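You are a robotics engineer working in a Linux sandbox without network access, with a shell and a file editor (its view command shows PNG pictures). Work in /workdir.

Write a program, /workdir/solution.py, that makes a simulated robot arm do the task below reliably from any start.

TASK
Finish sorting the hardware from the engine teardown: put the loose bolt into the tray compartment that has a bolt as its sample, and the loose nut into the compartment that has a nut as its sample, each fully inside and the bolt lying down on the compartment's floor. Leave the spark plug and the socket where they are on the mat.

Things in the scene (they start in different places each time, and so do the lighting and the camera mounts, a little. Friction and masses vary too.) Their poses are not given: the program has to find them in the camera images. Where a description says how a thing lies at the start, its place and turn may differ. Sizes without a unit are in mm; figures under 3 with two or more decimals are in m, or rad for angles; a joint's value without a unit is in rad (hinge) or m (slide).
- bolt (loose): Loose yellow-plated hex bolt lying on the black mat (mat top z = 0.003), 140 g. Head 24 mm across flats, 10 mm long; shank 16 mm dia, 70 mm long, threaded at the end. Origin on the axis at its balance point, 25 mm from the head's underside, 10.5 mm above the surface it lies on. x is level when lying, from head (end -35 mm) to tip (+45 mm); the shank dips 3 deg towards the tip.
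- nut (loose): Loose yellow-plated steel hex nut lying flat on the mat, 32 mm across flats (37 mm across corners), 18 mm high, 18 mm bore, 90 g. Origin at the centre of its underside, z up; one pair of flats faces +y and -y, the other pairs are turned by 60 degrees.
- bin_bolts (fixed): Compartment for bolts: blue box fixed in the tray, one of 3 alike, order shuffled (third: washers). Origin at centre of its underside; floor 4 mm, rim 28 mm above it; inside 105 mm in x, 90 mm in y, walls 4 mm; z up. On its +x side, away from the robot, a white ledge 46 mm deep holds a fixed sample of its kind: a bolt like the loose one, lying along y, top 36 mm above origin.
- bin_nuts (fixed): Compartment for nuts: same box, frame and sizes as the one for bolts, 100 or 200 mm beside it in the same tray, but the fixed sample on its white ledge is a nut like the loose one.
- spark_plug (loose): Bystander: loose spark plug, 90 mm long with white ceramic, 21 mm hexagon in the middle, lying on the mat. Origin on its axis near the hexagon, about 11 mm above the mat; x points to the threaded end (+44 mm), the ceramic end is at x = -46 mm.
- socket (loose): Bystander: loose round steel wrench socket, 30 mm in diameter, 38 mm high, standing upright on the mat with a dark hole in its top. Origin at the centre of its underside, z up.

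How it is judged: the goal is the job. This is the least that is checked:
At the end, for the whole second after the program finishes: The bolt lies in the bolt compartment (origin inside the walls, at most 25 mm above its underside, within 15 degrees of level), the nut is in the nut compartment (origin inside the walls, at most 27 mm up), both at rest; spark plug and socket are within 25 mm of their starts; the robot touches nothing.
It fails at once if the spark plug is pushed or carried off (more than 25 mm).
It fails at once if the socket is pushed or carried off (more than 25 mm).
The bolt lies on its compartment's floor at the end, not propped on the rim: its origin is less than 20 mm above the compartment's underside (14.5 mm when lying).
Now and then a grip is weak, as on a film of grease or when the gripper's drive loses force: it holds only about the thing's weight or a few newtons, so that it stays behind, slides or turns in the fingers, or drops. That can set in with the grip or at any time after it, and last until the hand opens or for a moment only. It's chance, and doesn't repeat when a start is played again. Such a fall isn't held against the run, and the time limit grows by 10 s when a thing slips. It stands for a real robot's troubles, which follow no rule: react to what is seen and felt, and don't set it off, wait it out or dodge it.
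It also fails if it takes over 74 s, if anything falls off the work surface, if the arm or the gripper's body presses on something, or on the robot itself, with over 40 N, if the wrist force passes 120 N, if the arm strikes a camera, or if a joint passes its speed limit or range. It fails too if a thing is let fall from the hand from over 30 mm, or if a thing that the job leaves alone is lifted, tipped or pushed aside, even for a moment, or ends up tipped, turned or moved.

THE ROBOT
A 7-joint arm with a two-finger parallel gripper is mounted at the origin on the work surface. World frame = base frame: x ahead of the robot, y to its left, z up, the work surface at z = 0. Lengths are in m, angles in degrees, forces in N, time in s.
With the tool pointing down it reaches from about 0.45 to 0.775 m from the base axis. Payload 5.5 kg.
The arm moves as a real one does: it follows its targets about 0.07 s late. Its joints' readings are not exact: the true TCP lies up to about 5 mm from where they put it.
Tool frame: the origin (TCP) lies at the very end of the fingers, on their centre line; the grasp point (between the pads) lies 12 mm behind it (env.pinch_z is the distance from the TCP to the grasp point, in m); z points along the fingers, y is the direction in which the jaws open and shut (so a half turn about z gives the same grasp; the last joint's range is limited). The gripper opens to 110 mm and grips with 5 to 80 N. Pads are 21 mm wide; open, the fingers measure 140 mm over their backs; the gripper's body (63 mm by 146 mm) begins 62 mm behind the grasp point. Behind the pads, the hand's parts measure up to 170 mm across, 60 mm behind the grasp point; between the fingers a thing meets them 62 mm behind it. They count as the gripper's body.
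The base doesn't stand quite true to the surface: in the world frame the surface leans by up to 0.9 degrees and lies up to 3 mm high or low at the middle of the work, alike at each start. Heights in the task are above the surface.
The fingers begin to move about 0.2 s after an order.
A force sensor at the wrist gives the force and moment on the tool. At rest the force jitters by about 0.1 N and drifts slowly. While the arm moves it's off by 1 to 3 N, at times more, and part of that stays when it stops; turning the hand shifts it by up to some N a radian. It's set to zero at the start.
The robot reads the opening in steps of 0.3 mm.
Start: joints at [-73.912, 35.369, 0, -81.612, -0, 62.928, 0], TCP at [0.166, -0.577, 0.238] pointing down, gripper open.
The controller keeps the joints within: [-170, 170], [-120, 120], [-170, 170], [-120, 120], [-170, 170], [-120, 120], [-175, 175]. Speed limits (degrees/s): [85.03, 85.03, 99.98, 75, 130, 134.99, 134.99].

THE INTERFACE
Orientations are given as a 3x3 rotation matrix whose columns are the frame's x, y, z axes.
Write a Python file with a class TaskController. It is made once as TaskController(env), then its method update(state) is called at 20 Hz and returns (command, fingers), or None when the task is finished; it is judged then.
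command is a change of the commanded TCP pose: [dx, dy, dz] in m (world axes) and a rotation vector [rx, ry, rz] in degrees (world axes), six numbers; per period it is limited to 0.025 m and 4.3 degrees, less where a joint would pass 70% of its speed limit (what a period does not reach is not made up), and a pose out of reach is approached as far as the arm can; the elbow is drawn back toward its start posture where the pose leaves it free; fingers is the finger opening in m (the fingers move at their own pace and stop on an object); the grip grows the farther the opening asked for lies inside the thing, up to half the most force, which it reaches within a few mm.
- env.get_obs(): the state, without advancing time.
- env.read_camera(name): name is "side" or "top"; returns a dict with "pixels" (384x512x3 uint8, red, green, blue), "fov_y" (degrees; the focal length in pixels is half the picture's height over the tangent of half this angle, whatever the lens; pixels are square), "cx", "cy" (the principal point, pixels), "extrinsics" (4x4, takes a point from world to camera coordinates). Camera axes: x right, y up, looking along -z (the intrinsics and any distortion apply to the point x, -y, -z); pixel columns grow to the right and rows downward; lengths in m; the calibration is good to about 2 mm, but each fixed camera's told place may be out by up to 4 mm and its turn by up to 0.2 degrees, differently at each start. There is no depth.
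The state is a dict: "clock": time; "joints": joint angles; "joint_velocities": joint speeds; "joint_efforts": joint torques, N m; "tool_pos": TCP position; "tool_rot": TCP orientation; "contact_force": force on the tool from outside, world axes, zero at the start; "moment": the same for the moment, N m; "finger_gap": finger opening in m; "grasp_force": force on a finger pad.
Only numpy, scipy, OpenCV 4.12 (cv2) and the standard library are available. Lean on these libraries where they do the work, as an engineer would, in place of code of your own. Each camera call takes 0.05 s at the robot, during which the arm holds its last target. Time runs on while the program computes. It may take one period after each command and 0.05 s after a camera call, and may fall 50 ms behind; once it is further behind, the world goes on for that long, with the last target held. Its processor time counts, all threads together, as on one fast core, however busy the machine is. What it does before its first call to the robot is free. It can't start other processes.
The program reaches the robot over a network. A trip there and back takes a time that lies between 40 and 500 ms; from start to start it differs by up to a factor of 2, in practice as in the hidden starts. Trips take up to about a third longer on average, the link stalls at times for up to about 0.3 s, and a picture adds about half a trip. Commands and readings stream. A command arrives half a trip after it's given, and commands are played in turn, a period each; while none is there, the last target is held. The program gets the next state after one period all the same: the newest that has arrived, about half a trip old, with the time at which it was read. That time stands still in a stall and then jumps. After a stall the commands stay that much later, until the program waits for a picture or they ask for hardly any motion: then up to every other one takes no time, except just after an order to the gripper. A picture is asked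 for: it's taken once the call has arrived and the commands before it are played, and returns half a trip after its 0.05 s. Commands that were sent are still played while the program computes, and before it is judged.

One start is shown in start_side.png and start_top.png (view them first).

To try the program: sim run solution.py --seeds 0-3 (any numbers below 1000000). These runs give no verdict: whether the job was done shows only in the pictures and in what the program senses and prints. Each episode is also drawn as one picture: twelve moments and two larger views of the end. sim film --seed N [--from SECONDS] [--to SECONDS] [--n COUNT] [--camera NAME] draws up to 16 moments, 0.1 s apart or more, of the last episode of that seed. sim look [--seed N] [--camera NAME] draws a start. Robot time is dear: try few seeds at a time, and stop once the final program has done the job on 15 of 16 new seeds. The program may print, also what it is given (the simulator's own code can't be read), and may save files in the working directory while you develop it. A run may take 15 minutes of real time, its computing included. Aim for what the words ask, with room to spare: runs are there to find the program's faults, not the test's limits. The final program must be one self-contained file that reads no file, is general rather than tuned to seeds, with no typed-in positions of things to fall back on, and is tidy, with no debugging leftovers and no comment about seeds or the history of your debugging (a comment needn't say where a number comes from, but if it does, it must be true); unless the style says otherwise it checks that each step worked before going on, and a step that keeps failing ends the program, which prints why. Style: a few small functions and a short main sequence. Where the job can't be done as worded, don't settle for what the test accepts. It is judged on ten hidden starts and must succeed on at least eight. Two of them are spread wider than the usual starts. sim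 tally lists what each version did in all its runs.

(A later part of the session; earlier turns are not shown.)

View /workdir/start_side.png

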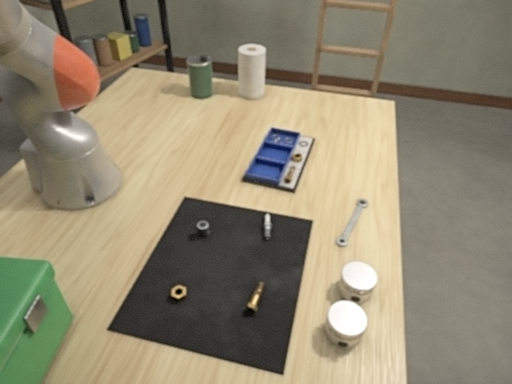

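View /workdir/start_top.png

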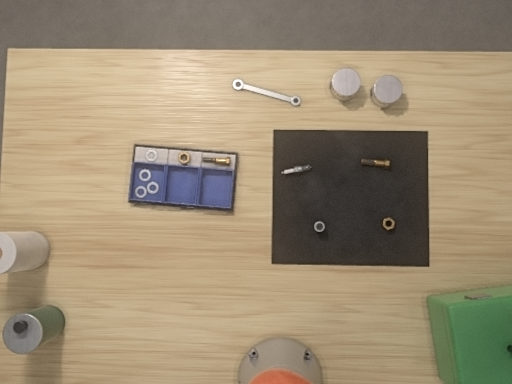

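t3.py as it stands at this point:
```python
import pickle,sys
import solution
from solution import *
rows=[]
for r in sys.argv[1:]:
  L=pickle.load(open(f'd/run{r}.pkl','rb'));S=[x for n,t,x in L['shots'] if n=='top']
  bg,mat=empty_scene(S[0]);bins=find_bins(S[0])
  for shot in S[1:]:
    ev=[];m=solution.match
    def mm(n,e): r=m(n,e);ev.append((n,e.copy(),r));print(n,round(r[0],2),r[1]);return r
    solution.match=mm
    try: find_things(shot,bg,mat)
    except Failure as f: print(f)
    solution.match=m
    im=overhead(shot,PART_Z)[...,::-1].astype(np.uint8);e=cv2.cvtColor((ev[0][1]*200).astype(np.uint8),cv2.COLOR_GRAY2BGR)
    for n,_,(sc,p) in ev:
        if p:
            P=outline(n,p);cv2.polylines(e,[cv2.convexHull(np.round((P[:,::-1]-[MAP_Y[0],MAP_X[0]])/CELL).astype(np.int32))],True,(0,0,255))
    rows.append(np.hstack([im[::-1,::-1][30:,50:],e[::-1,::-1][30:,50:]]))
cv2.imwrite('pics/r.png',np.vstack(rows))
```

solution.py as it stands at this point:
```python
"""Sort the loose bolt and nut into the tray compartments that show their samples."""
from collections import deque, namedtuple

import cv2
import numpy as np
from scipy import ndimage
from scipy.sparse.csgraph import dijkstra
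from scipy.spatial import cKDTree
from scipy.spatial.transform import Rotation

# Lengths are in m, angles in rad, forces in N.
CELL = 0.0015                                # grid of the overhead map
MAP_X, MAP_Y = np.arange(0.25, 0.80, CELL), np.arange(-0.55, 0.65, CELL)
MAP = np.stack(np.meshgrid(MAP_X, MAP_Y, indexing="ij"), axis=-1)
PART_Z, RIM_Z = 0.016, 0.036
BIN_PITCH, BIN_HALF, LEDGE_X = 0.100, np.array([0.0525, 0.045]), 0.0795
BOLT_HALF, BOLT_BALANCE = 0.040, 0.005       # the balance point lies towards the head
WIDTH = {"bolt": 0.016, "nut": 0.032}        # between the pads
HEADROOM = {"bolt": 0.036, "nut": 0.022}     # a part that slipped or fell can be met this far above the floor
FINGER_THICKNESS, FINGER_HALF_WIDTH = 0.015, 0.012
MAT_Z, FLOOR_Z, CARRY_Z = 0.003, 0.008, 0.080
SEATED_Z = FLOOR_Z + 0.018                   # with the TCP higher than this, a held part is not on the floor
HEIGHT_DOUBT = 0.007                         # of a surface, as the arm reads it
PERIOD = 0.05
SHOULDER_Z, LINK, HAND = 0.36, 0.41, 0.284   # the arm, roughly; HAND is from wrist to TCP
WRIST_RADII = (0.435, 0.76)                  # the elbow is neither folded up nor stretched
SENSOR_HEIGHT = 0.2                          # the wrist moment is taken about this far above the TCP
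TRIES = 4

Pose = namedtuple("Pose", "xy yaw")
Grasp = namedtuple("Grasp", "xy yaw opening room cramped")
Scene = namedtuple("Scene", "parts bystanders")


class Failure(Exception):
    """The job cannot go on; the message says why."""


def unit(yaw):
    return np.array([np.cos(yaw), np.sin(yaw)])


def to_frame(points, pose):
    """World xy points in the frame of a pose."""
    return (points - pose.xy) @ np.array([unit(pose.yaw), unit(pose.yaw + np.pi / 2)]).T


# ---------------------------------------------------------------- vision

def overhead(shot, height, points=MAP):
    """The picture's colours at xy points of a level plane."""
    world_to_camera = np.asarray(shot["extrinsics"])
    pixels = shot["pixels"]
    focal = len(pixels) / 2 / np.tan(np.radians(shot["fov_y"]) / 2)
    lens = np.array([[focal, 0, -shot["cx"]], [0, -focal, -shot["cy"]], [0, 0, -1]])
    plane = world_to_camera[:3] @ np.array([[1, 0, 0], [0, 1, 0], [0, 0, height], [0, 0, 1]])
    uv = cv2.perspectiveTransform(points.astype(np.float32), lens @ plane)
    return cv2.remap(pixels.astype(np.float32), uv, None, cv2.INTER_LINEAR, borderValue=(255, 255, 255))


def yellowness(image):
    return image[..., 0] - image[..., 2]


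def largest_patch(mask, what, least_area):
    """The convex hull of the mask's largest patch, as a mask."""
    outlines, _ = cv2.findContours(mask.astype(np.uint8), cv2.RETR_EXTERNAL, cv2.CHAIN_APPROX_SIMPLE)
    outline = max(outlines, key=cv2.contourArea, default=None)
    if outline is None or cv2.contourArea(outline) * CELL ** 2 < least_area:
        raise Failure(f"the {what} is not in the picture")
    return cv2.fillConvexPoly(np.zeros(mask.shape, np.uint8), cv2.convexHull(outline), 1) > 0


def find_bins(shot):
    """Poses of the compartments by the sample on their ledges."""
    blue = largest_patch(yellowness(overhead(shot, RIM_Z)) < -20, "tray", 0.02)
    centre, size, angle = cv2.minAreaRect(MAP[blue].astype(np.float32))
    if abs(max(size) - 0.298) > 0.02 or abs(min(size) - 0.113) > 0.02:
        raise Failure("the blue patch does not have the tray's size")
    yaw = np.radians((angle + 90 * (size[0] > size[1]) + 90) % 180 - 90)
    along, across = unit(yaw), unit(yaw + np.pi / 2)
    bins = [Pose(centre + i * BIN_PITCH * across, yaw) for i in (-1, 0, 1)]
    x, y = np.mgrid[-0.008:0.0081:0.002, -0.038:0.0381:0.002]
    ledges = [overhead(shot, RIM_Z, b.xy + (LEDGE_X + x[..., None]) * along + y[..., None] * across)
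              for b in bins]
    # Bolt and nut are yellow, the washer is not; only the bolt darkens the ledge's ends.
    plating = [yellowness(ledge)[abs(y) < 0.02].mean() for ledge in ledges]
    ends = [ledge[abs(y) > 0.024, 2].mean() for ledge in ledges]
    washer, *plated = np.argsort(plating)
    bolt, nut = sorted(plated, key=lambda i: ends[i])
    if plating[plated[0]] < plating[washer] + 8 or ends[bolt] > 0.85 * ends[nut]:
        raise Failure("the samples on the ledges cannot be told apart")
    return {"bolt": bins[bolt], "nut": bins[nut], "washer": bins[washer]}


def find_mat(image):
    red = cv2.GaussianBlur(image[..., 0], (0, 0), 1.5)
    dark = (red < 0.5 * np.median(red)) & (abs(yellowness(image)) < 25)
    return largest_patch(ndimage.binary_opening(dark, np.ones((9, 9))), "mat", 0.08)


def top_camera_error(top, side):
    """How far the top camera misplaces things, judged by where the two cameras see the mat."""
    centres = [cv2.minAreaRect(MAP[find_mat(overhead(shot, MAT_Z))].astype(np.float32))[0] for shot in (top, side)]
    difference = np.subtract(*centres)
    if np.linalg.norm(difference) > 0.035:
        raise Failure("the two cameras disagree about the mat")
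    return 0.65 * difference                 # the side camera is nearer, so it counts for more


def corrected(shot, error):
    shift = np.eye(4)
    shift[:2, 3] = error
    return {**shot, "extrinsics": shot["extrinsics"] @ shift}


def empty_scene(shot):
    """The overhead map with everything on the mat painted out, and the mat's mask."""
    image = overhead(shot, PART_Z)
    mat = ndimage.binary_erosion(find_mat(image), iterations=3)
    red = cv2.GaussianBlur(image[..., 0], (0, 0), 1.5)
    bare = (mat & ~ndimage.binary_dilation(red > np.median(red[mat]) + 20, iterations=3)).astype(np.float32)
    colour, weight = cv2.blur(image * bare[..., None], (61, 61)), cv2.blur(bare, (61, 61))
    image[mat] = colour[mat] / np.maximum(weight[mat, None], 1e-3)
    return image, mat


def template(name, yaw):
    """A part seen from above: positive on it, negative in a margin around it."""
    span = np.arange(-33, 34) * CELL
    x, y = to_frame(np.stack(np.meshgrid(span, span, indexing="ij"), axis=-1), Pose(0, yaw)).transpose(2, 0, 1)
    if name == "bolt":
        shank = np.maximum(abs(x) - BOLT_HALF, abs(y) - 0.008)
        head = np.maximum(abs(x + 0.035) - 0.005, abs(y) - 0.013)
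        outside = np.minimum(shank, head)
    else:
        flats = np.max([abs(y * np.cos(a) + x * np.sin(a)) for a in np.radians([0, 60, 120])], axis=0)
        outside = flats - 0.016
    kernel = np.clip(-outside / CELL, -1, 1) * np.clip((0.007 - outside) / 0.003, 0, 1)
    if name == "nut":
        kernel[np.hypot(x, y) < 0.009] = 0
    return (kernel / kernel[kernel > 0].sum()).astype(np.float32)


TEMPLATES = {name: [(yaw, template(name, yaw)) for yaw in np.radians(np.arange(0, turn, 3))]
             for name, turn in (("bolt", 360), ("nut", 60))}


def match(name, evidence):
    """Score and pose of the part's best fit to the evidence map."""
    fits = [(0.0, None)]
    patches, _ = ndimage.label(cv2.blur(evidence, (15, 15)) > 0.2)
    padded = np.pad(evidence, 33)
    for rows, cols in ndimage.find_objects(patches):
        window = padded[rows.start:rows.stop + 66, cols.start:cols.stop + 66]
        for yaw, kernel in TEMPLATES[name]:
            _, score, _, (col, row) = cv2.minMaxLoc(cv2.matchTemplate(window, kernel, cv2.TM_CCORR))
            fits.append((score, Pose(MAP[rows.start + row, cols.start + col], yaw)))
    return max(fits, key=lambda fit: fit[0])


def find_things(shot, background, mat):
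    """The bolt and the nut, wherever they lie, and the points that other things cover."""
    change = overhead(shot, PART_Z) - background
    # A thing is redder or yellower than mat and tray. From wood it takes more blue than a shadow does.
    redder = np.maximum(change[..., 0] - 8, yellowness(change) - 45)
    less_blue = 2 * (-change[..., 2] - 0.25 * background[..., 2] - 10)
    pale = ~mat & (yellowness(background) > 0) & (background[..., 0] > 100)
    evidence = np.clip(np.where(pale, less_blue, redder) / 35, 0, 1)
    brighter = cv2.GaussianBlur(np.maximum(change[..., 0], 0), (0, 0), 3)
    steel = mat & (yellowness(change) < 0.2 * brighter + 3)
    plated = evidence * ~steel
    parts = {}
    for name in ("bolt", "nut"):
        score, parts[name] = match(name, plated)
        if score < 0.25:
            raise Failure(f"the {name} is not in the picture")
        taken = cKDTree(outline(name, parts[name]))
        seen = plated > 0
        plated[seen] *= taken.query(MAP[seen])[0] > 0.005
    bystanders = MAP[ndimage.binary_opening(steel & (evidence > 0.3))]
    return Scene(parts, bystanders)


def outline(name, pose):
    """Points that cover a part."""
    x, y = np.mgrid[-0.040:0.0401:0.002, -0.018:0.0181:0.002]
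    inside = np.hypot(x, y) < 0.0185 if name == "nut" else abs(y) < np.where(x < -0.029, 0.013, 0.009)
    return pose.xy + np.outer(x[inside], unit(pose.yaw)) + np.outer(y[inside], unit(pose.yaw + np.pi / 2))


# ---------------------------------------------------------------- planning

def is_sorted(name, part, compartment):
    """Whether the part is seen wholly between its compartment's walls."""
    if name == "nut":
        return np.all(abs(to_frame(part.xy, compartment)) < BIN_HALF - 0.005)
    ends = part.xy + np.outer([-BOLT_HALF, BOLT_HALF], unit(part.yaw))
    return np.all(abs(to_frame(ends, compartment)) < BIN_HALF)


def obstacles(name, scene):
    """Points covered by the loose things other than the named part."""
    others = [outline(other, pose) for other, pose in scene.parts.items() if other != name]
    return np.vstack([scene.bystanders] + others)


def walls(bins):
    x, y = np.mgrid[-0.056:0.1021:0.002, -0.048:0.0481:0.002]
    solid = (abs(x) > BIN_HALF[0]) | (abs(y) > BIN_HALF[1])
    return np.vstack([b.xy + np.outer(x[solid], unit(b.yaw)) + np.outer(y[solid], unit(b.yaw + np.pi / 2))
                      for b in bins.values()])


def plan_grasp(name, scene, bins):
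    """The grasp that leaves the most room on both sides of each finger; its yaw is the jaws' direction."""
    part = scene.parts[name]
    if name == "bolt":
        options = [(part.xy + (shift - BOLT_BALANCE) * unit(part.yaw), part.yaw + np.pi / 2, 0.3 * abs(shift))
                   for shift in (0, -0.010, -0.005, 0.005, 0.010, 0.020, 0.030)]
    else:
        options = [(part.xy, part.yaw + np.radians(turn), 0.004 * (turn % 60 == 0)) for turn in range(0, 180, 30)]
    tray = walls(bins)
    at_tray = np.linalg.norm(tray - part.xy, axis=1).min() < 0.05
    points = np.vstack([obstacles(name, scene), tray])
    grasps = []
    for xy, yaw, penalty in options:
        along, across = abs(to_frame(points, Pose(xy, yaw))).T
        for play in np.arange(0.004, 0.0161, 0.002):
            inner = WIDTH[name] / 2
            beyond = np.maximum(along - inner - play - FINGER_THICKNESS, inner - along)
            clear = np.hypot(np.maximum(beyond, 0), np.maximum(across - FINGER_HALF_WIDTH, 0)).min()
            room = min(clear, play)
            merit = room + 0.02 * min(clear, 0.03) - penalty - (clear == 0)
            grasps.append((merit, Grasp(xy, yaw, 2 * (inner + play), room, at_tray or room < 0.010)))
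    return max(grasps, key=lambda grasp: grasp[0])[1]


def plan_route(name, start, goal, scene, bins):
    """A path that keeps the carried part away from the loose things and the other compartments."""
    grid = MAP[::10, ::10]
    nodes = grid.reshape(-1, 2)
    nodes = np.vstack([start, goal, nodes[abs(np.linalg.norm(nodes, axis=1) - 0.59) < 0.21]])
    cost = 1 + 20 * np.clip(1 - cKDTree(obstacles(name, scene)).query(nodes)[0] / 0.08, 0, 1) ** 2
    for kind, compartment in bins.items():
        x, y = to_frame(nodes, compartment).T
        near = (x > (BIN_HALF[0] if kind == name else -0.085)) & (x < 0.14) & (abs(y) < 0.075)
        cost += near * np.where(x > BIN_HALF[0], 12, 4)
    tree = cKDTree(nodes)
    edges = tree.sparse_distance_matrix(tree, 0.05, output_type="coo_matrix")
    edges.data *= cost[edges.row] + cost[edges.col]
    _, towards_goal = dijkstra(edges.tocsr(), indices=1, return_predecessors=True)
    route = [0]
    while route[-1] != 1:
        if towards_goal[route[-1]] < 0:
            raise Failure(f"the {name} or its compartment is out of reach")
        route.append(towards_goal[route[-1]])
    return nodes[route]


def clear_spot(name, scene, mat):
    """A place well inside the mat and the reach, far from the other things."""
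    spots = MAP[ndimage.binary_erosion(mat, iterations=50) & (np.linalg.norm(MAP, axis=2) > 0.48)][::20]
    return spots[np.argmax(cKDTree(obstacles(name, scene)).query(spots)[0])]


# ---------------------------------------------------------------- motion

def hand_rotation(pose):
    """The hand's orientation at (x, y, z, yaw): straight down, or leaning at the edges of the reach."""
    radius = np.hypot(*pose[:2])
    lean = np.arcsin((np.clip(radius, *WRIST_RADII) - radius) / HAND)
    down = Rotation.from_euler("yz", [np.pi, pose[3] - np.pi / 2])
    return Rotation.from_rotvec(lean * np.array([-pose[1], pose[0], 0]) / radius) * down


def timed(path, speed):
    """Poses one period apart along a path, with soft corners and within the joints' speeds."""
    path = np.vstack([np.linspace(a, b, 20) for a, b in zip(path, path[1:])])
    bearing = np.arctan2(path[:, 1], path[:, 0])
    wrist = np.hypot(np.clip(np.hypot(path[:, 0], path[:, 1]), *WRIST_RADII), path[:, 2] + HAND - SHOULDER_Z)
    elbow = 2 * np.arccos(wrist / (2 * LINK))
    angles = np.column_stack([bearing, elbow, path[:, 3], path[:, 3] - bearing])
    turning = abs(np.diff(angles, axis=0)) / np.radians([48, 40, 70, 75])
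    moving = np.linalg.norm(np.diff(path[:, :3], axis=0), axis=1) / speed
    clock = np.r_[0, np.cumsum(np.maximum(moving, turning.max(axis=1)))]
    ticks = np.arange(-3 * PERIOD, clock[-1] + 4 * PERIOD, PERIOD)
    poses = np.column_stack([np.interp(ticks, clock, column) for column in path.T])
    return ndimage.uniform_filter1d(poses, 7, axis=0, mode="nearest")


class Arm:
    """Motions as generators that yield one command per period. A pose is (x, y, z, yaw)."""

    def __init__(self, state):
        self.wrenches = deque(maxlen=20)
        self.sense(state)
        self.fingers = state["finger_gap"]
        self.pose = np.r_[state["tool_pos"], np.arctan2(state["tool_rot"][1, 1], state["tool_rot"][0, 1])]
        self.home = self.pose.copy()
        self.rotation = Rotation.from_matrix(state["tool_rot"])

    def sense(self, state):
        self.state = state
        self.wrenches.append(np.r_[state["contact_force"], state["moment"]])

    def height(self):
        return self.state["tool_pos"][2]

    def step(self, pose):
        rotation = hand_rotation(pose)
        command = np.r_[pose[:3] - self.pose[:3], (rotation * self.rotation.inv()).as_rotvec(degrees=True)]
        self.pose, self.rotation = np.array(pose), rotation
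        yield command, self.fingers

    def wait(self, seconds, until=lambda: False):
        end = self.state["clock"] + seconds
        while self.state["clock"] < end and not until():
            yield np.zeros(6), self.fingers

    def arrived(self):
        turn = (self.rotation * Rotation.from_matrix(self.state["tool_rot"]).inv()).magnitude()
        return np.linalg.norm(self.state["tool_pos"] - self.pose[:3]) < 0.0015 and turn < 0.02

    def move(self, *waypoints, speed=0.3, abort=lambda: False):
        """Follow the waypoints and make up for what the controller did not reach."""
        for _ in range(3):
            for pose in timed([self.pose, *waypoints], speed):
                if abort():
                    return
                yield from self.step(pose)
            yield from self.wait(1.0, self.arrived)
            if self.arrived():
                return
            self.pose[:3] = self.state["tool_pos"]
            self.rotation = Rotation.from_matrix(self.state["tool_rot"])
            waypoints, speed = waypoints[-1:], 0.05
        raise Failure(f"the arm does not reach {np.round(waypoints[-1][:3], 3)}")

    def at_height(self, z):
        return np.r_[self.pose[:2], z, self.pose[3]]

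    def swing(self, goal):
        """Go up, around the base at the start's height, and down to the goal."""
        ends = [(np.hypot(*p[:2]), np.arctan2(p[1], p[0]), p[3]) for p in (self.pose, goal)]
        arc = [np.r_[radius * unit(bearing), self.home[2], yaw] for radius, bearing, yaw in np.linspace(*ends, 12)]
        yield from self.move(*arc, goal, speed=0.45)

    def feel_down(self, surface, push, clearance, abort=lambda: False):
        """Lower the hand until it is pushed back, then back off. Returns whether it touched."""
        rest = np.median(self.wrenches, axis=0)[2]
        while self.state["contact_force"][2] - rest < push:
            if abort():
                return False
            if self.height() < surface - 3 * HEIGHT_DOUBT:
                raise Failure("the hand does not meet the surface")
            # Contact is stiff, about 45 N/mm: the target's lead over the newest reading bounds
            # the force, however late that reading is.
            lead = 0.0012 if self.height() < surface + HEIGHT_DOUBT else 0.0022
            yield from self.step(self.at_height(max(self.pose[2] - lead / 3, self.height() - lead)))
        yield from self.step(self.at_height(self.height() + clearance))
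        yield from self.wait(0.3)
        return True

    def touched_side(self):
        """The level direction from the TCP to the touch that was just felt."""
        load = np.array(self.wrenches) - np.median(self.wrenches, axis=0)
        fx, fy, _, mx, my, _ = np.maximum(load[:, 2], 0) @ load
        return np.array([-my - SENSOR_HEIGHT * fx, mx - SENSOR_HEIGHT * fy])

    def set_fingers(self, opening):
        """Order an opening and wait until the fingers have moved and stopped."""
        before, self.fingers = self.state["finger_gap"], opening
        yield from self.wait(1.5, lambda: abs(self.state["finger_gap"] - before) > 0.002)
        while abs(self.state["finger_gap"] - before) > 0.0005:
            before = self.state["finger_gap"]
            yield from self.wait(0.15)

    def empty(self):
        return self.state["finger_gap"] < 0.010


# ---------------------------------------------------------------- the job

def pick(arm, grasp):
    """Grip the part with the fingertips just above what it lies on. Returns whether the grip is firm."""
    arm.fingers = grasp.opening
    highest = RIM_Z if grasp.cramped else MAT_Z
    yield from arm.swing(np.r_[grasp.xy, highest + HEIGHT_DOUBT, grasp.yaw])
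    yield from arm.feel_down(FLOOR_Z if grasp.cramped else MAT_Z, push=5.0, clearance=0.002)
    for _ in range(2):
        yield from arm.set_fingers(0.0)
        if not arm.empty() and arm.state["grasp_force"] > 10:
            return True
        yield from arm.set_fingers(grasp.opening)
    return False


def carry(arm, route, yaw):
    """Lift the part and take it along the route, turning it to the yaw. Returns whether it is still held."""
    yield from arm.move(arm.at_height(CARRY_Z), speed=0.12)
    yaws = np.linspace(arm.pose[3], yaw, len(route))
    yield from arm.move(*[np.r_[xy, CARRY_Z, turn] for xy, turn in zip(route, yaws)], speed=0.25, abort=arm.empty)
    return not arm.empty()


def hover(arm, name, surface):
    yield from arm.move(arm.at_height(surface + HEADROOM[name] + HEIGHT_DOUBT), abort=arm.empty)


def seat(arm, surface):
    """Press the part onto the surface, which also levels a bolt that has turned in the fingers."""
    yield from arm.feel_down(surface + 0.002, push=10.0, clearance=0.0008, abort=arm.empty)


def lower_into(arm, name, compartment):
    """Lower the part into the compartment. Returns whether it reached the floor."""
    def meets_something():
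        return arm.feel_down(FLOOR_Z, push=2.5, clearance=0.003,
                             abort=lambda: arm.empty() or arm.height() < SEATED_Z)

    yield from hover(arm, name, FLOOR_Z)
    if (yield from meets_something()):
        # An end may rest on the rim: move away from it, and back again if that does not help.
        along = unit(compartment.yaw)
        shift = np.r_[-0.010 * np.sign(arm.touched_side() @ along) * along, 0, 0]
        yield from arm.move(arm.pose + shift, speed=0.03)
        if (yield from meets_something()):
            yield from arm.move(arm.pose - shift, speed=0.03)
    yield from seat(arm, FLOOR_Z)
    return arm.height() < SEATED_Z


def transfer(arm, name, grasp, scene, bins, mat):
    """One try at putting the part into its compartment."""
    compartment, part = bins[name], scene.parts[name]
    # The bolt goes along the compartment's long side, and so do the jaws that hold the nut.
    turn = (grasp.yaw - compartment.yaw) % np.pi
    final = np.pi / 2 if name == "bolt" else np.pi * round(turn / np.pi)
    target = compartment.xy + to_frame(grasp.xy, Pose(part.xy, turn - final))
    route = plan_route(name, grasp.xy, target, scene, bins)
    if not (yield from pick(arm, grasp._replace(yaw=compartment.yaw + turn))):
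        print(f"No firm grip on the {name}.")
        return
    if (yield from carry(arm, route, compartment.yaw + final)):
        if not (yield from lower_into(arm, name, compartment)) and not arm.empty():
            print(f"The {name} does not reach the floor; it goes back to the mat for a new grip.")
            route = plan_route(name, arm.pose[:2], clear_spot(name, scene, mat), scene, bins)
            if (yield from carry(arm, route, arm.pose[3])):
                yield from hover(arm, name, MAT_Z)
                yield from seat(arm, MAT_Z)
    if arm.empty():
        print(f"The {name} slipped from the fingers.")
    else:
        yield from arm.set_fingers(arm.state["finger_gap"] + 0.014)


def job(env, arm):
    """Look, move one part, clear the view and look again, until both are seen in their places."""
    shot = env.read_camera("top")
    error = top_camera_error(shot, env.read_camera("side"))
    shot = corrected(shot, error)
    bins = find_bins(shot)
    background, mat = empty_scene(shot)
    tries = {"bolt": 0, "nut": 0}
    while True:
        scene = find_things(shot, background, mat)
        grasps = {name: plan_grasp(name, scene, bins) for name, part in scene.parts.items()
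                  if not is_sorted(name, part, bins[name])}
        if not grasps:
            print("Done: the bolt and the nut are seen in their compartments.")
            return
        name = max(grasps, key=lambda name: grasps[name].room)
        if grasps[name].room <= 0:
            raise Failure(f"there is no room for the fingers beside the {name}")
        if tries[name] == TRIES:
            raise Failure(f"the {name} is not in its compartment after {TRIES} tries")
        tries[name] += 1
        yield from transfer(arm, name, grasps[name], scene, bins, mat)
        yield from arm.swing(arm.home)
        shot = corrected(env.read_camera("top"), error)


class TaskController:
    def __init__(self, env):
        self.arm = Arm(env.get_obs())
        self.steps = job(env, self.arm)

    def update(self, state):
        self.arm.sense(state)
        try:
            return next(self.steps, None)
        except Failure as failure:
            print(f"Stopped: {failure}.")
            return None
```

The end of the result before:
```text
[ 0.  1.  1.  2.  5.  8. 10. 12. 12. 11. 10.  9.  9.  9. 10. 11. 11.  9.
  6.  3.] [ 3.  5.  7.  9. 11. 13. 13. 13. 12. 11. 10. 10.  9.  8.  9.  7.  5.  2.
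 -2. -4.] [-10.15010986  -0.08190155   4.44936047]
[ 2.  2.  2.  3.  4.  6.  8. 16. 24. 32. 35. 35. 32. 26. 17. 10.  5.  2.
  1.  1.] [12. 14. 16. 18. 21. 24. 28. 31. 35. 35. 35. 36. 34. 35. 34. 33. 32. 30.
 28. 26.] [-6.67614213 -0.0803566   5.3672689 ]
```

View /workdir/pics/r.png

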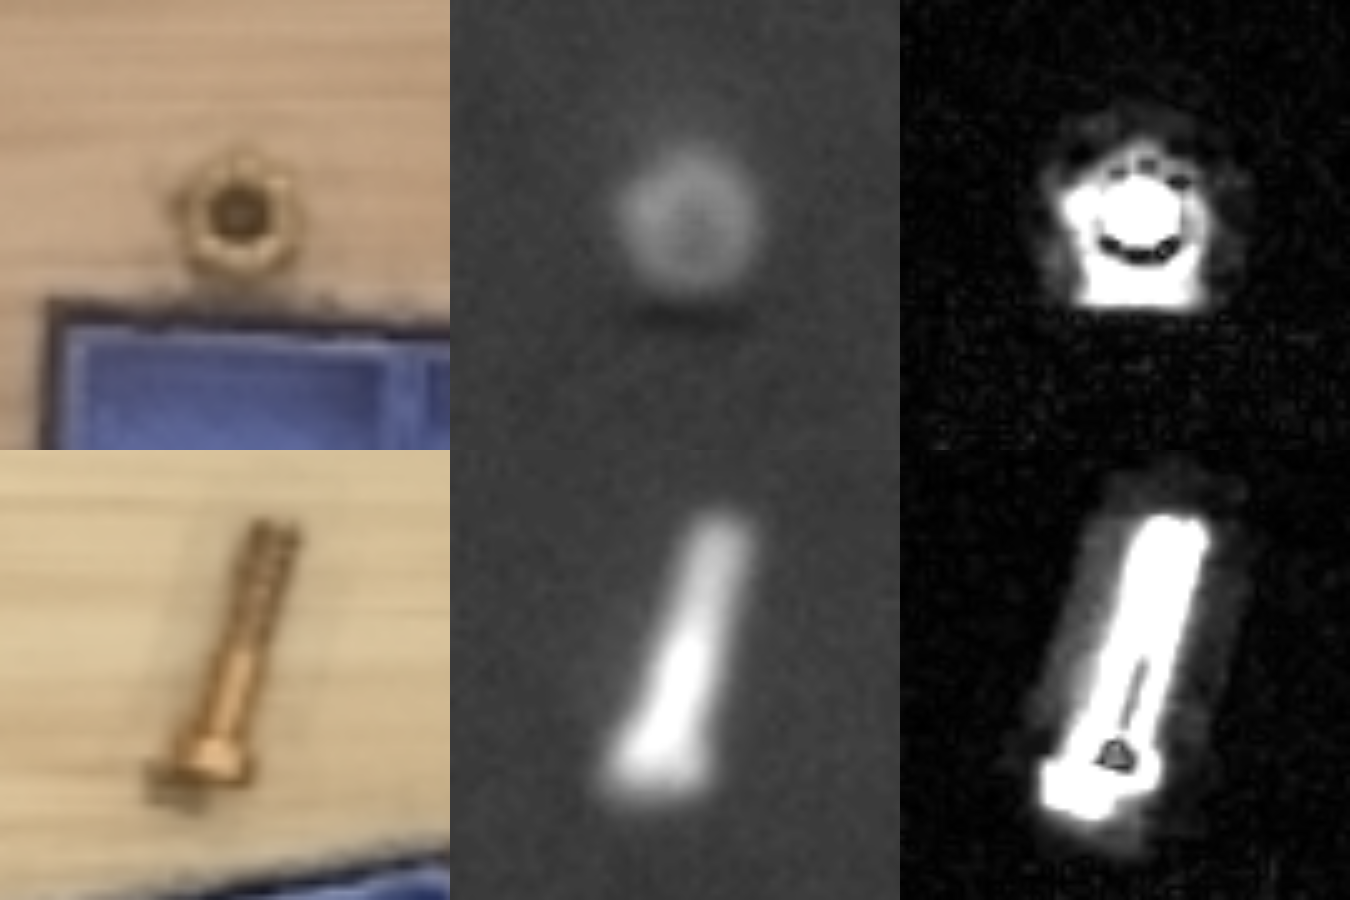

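```bash
cd /workdir; python3 - <<'E'
s=open('solution.py').read()
def rep(a,b):
    global s
    assert s.count(a)==1,a
    s=s.replace(a,b)
def between(a,b,new):
    global s
    i=s.index(a);j=s.index(b,i) if b else len(s)
    s=s[:i]+new+s[j:]
between("def find_things","    parts = {}",'''def separate(image, background, mat):
    """Maps of what is new in the image: evidence of yellow plating (0 to 1) and a mask of bare steel."""
    change = image - background
    # On the mat every thing is brighter than the background; the plated ones are yellower too.
    bright = np.clip((change[..., 0] - 8) / 35, 0, 1)
    steel = yellowness(change) < 0.2 * blurred(np.maximum(change[..., 0], 0)) + 3
    # Elsewhere plating shows as a change of tint, which a shadow does not cause.
    shade = blurred(cv2.cvtColor(image, cv2.COLOR_RGB2GRAY)) / blurred(cv2.cvtColor(background, cv2.COLOR_RGB2GRAY) + 0.1)
    tint = yellowness(image) - shade * yellowness(background)
    tinted = np.clip((tint / np.maximum(cv2.dilate(tint, np.ones((13, 13))), 11) - 0.4) / 0.3, 0, 1)
    return np.where(mat, bright * ~steel, tinted), ndimage.binary_opening(mat & steel & (bright > 0.3))


def find_things(shot, background, mat):
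    """The bolt and the nut, wherever they lie, and the points that the other things on the mat cover."""
    plated, steel = separate(overhead(shot, PART_Z), background, mat)
''')
rep("""    bystanders = MAP[ndimage.binary_opening(steel & (evidence > 0.3))]
    return Scene(parts, bystanders)""","    return Scene(parts, MAP[steel])")
rep("def largest_patch",'''def blurred(channel):
    """A brightness map, about as soft as the camera's colours are."""
    return cv2.GaussianBlur(channel, (0, 0), 3)


def largest_patch''')
rep('''    """Press the part onto the surface, which also levels a bolt that has turned in the fingers."""
    yield from arm.feel_down(surface + 0.002, push=10.0,''','''    yield from arm.feel_down(surface + 0.002, push=5.0,''')
rep('''        # An end may rest on the rim: move away from it, and back again if that does not help.
        along = unit(compartment.yaw)
        shift = np.r_[-0.010 * np.sign(arm.touched_side() @ along) * along, 0, 0]
        yield from arm.move(arm.pose + shift, speed=0.03)
        if (yield from meets_something()):
            yield from arm.move(arm.pose - shift, speed=0.03)
    yield from seat(arm, FLOOR_Z)
    return arm.height() < SEATED_Z
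''','''        # An end may rest on the rim: move away from it. If that does not help, the part hangs askew.
        along = unit(compartment.yaw)
        yield from arm.move(arm.pose - np.r_[0.010 * np.sign(arm.touched_side() @ along) * along, 0, 0], speed=0.03)
        if (yield from meets_something()):
            return False
    yield from seat(arm, FLOOR_Z)
    return True
''')
open('solution.py','w').write(s)
E
python3 t3.py 219936694 219995439 219744361 219625541; (cat solution.py; echo SIDE=False; cat hooks.py) > dev.py
```

View /workdir/pics/r.png

```text
bolt 0.82 Pose(xy=array([0.5935, 0.332 ]), yaw=np.float64(3.0892327760299634))
nut 0.81 Pose(xy=array([ 0.3985, -0.2155]), yaw=np.float64(0.2617993877991494))
bolt 0.82 Pose(xy=array([0.5935, 0.332 ]), yaw=np.float64(3.0892327760299634))
nut 0.53 Pose(xy=array([0.496 , 0.2405]), yaw=np.float64(0.6283185307179586))
bolt 0.82 Pose(xy=array([0.5935, 0.332 ]), yaw=np.float64(3.0892327760299634))
nut 0.76 Pose(xy=array([0.586 , 0.2225]), yaw=np.float64(0.7853981633974483))
bolt 0.86 Pose(xy=array([0.403 , 0.3875]), yaw=np.float64(2.8797932657906435))
nut 0.81 Pose(xy=array([ 0.3925, -0.154 ]), yaw=np.float64(0.0))
bolt 0.9 Pose(xy=array([ 0.643, -0.325]), yaw=np.float64(3.2986722862692828))
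nut 0.81 Pose(xy=array([ 0.3925, -0.154 ]), yaw=np.float64(0.9948376736367679))
bolt 0.82 Pose(xy=array([0.529 , 0.4115]), yaw=np.float64(3.2986722862692828))
nut 0.81 Pose(xy=array([ 0.3925, -0.154 ]), yaw=np.float64(0.0))
bolt 0.74 Pose(xy=array([0.502 , 0.2735]), yaw=np.float64(6.073745796940266))
nut 0.78 Pose(xy=array([ 0.595 , -0.3565]), yaw=np.float64(0.4188790204786391))
bolt 0.79 Pose(xy=array([0.502 , 0.2735]), yaw=np.float64(6.073745796940266))
nut 0.75 Pose(xy=array([0.493 , 0.1775]), yaw=np.float64(0.2617993877991494))
bolt 0.89 Pose(xy=array([ 0.475, -0.133]), yaw=np.float64(3.8746309394274117))
nut 0.76 Pose(xy=array([0.49 , 0.356]), yaw=np.float64(0.2617993877991494))
```

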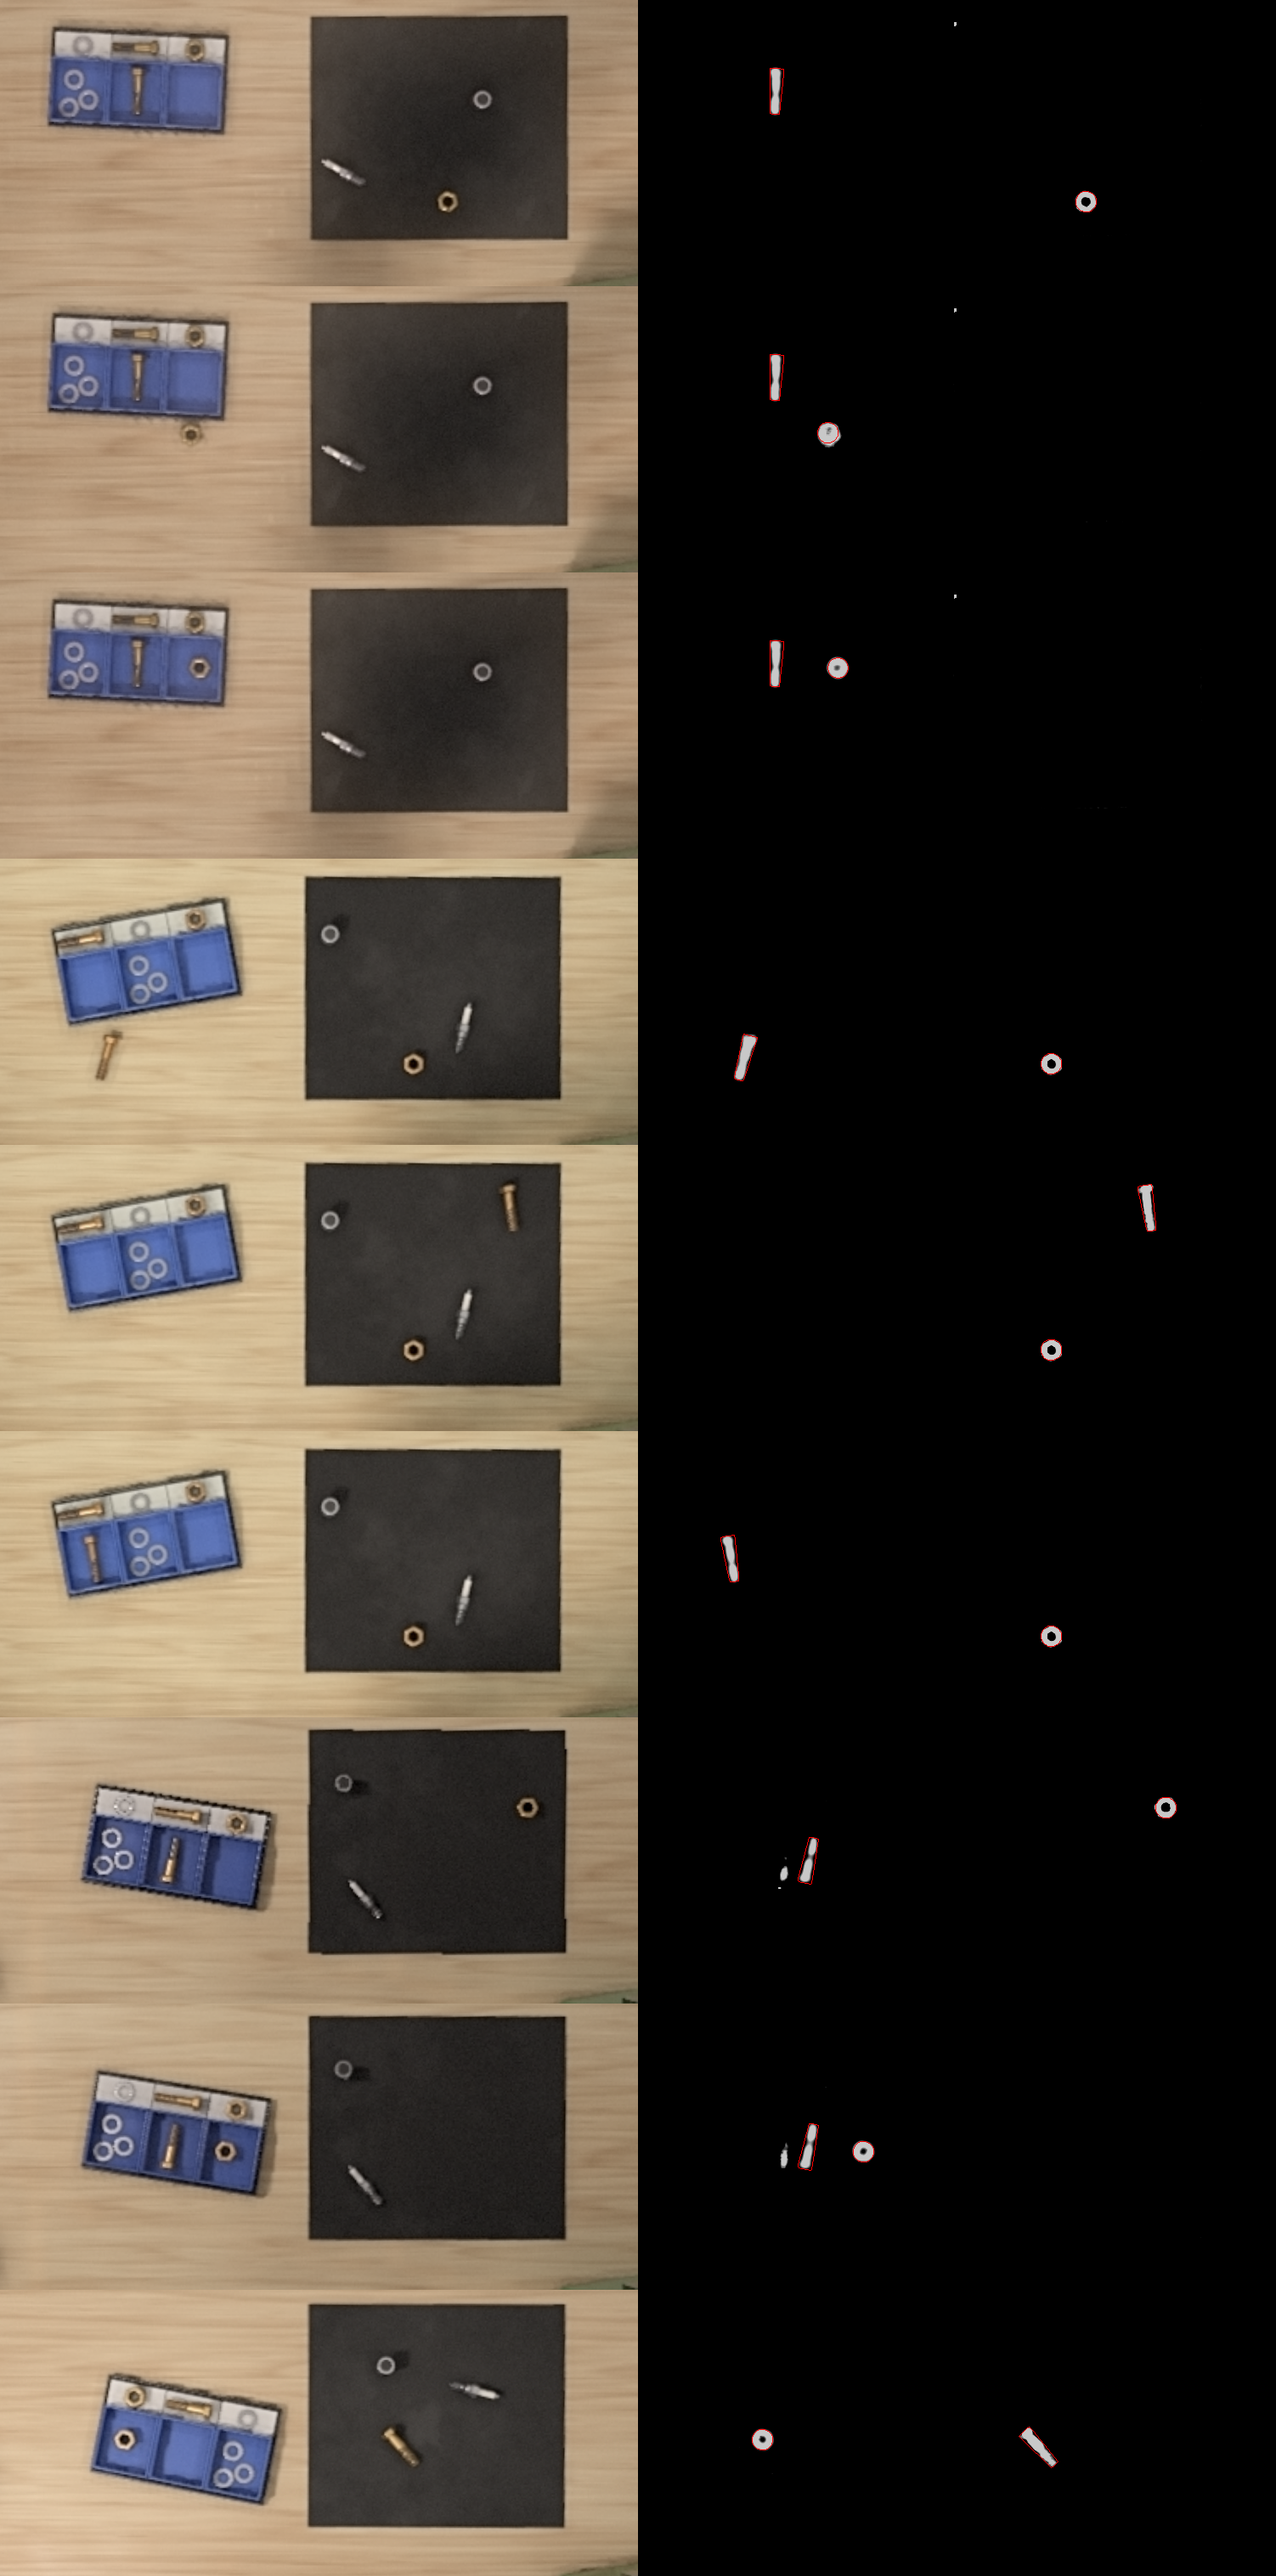

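```bash
cd /workdir; mkdir -p lk; time (for i in $(seq 100 139); do for c in top side; do p=$(sim look --seed $i --camera $c | sed 's/picture: //'); mv $p lk/${c}_$i.png; done; done)
cat > t7.py <<'E'
import pickle,glob,solution
from solution import *
D=pickle.load(open('d/p0.pkl','rb'));m=solution.match;sc=[]
def mm(n,e): r=m(n,e);sc.append(round(r[0],2));return r
solution.match=mm;out=[]
for f in sorted(glob.glob('lk/top_*')):
    top={**D['top'],'pixels':cv2.imread(f)[...,::-1].copy()};side={**D['side'],'pixels':cv2.imread(f.replace('top','side'))[...,::-1].copy()};sc.clear()
    try:
        sz=np.sort(cv2.minAreaRect(MAP[find_mat(overhead(side,MAT_Z))].astype(np.float32))[1]).round(3)
        bins=find_bins(top);bg,mat=empty_scene(top);S=find_things(top,bg,mat)
        g={n:plan_grasp(n,S,bins) for n in S.parts}
        print(f,sz,sc,len(S.bystanders),[(round(float(x.room),3),round(float(np.hypot(*x.xy)),2)) for x in g.values()],round(np.degrees(bins['bolt'].yaw)))
        im=overhead(top,PART_Z)[...,::-1].astype(np.uint8).copy();px=lambda P:np.round((P[...,::-1]-[MAP_Y[0],MAP_X[0]])/CELL).astype(np.int32)
        for n,c in(('bolt',(0,0,255)),('nut',(0,255,0))):
            cv2.circle(im,px(bins[n].xy),8,c,-1);cv2.polylines(im,[px(g[n].xy+np.outer([-1,1],unit(g[n].yaw))*(g[n].opening/2+.015))],False,c,2)
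        q=px(S.bystanders);im[q[:,1],q[:,0]]=(255,255,0)
        out.append(cv2.resize(im[::-1,::-1][30:320,60:740],None,fx=.58,fy=.58,interpolation=cv2.INTER_AREA))
    except Failure as e: print(f,'FAIL',e)
while len(out)%4: out.append(out[0]*0)
cv2.imwrite('pics/r.png',np.vstack([np.hstack(out[i:i+4]) for i in range(0,len(out),4)]))
E
python3 t7.py
```

View /workdir/pics/r.png

```text
lk/top_100.png [0.381 0.449] [0.86, 0.84] 753 [(0.016, 0.65), (0.016, 0.49)] -9
lk/top_101.png [0.395 0.454] [0.79, 0.79] 985 [(0.016, 0.65), (0.016, 0.57)] 1
lk/top_102.png [0.375 0.437] [0.76, 0.84] 1136 [(0.016, 0.5), (0.016, 0.7)] -4
lk/top_103.png [0.378 0.435] [0.88, 0.73] 939 [(0.016, 0.5), (0.016, 0.59)] 9
lk/top_104.png [0.388 0.458] [0.9, 0.71] 1669 [(0.016, 0.55), (0.008, 0.51)] -9
lk/top_105.png [0.375 0.445] [0.84, 0.81] 849 [(0.016, 0.59), (0.016, 0.49)] -1
lk/top_106.png [0.391 0.457] [0.51, 0.89] 791 [(0.016, 0.58), (0.016, 0.64)] 0
lk/top_107.png [0.389 0.442] [0.9, 0.89] 855 [(0.016, 0.46), (0.016, 0.64)] 5
lk/top_108.png [0.388 0.448] [0.85, 0.81] 952 [(0.016, 0.62), (0.016, 0.59)] -6
lk/top_109.png [0.38  0.449] [0.87, 0.81] 922 [(0.016, 0.71), (0.016, 0.52)] -5
lk/top_110.png [0.387 0.455] [0.76, 0.81] 1270 [(0.016, 0.59), (0.016, 0.71)] 0
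lk/top_111.png [0.389 0.449] [0.77, 0.87] 759 [(0.016, 0.62), (0.016, 0.54)] 5
lk/top_112.png [0.386 0.447] [0.82, 0.83] 833 [(0.016, 0.62), (0.016, 0.55)] -12
lk/top_113.png [0.39  0.444] [0.84, 0.78] 892 [(0.016, 0.51), (0.016, 0.6)] 2
lk/top_114.png [0.391 0.454] [0.84, 0.81] 920 [(0.016, 0.56), (0.016, 0.54)] 4
lk/top_115.png [0.379 0.452] [0.65, 0.78] 779 [(0.016, 0.54), (0.016, 0.62)] 8
lk/top_116.png [0.388 0.445] [0.78, 0.84] 748 [(0.016, 0.65), (0.016, 0.56)] 12
lk/top_117.png [0.371 0.43 ] [0.9, 0.8] 1098 [(0.016, 0.54), (0.016, 0.44)] -4
lk/top_118.png [0.392 0.448] [0.74, 0.88] 773 [(0.016, 0.72), (0.016, 0.58)] -5
lk/top_119.png [0.378 0.444] [0.87, 0.79] 1007 [(0.016, 0.44), (0.016, 0.69)] -8
lk/top_120.png [0.391 0.463] [0.86, 0.81] 866 [(0.016, 0.64), (0.016, 0.54)] 4
lk/top_121.png [0.383 0.455] [0.77, 0.89] 736 [(0.016, 0.66), (0.016, 0.52)] 2
lk/top_122.png [0.375 0.437] [0.84, 0.88] 783 [(0.016, 0.56), (0.016, 0.64)] -5
lk/top_123.png [0.385 0.453] [0.9, 0.8] 820 [(0.016, 0.71), (0.016, 0.45)] -8
lk/top_124.png [0.377 0.438] [0.63, 0.86] 1190 [(0.016, 0.69), (0.016, 0.63)] 6
lk/top_125.png [0.389 0.458] [0.8, 0.87] 782 [(0.016, 0.46), (0.016, 0.62)] -6
lk/top_126.png [0.381 0.446] [0.81, 0.89] 910 [(0.016, 0.65), (0.016, 0.63)] 11
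lk/top_127.png [0.378 0.438] [0.6, 0.87] 784 [(0.016, 0.56), (0.016, 0.57)] 9
lk/top_128.png [0.383 0.446] [0.88, 0.84] 957 [(0.016, 0.68), (0.016, 0.68)] -2
lk/top_129.png [0.375 0.441] [0.85, 0.8] 960 [(0.016, 0.49), (0.016, 0.58)] 10
lk/top_130.png [0.372 0.442] [0.88, 0.88] 888 [(0.016, 0.52), (0.016, 0.52)] -3
lk/top_131.png [0.382 0.45 ] [0.87, 0.82] 903 [(0.016, 0.56), (0.016, 0.46)] -9
lk/top_132.png [0.383 0.455] [0.85, 0.81] 858 [(0.016, 0.69), (0.016, 0.54)] 10
lk/top_133.png [0.393 0.455] [0.85, 0.78] 860 [(0.016, 0.43), (0.016, 0.47)] 2
lk/top_134.png [0.385 0.456] [0.78, 0.81] 969 [(0.016, 0.7), (0.016, 0.63)] 7
lk/top_135.png [0.385 0.448] [0.88, 0.84] 746 [(0.016, 0.63), (0.016, 0.68)] 11
lk/top_136.png [0.378 0.444] [0.9, 0.74] 964 [(0.014, 0.57), (0.016, 0.67)] -3
lk/top_137.png [0.386 0.455] [0.85, 0.9] 697 [(0.016, 0.53), (0.016, 0.62)] 4
lk/top_138.png [0.377 0.437] [0.79, 0.9] 600 [(0.016, 0.61), (0.016, 0.59)] 11
lk/top_139.png [0.38  0.449] [0.9, 0.81] 768 [(0.016, 0.47), (0.016, 0.61)] -11

real	1m48.315s
user	0m3.136s
sys	0m1.051s
```

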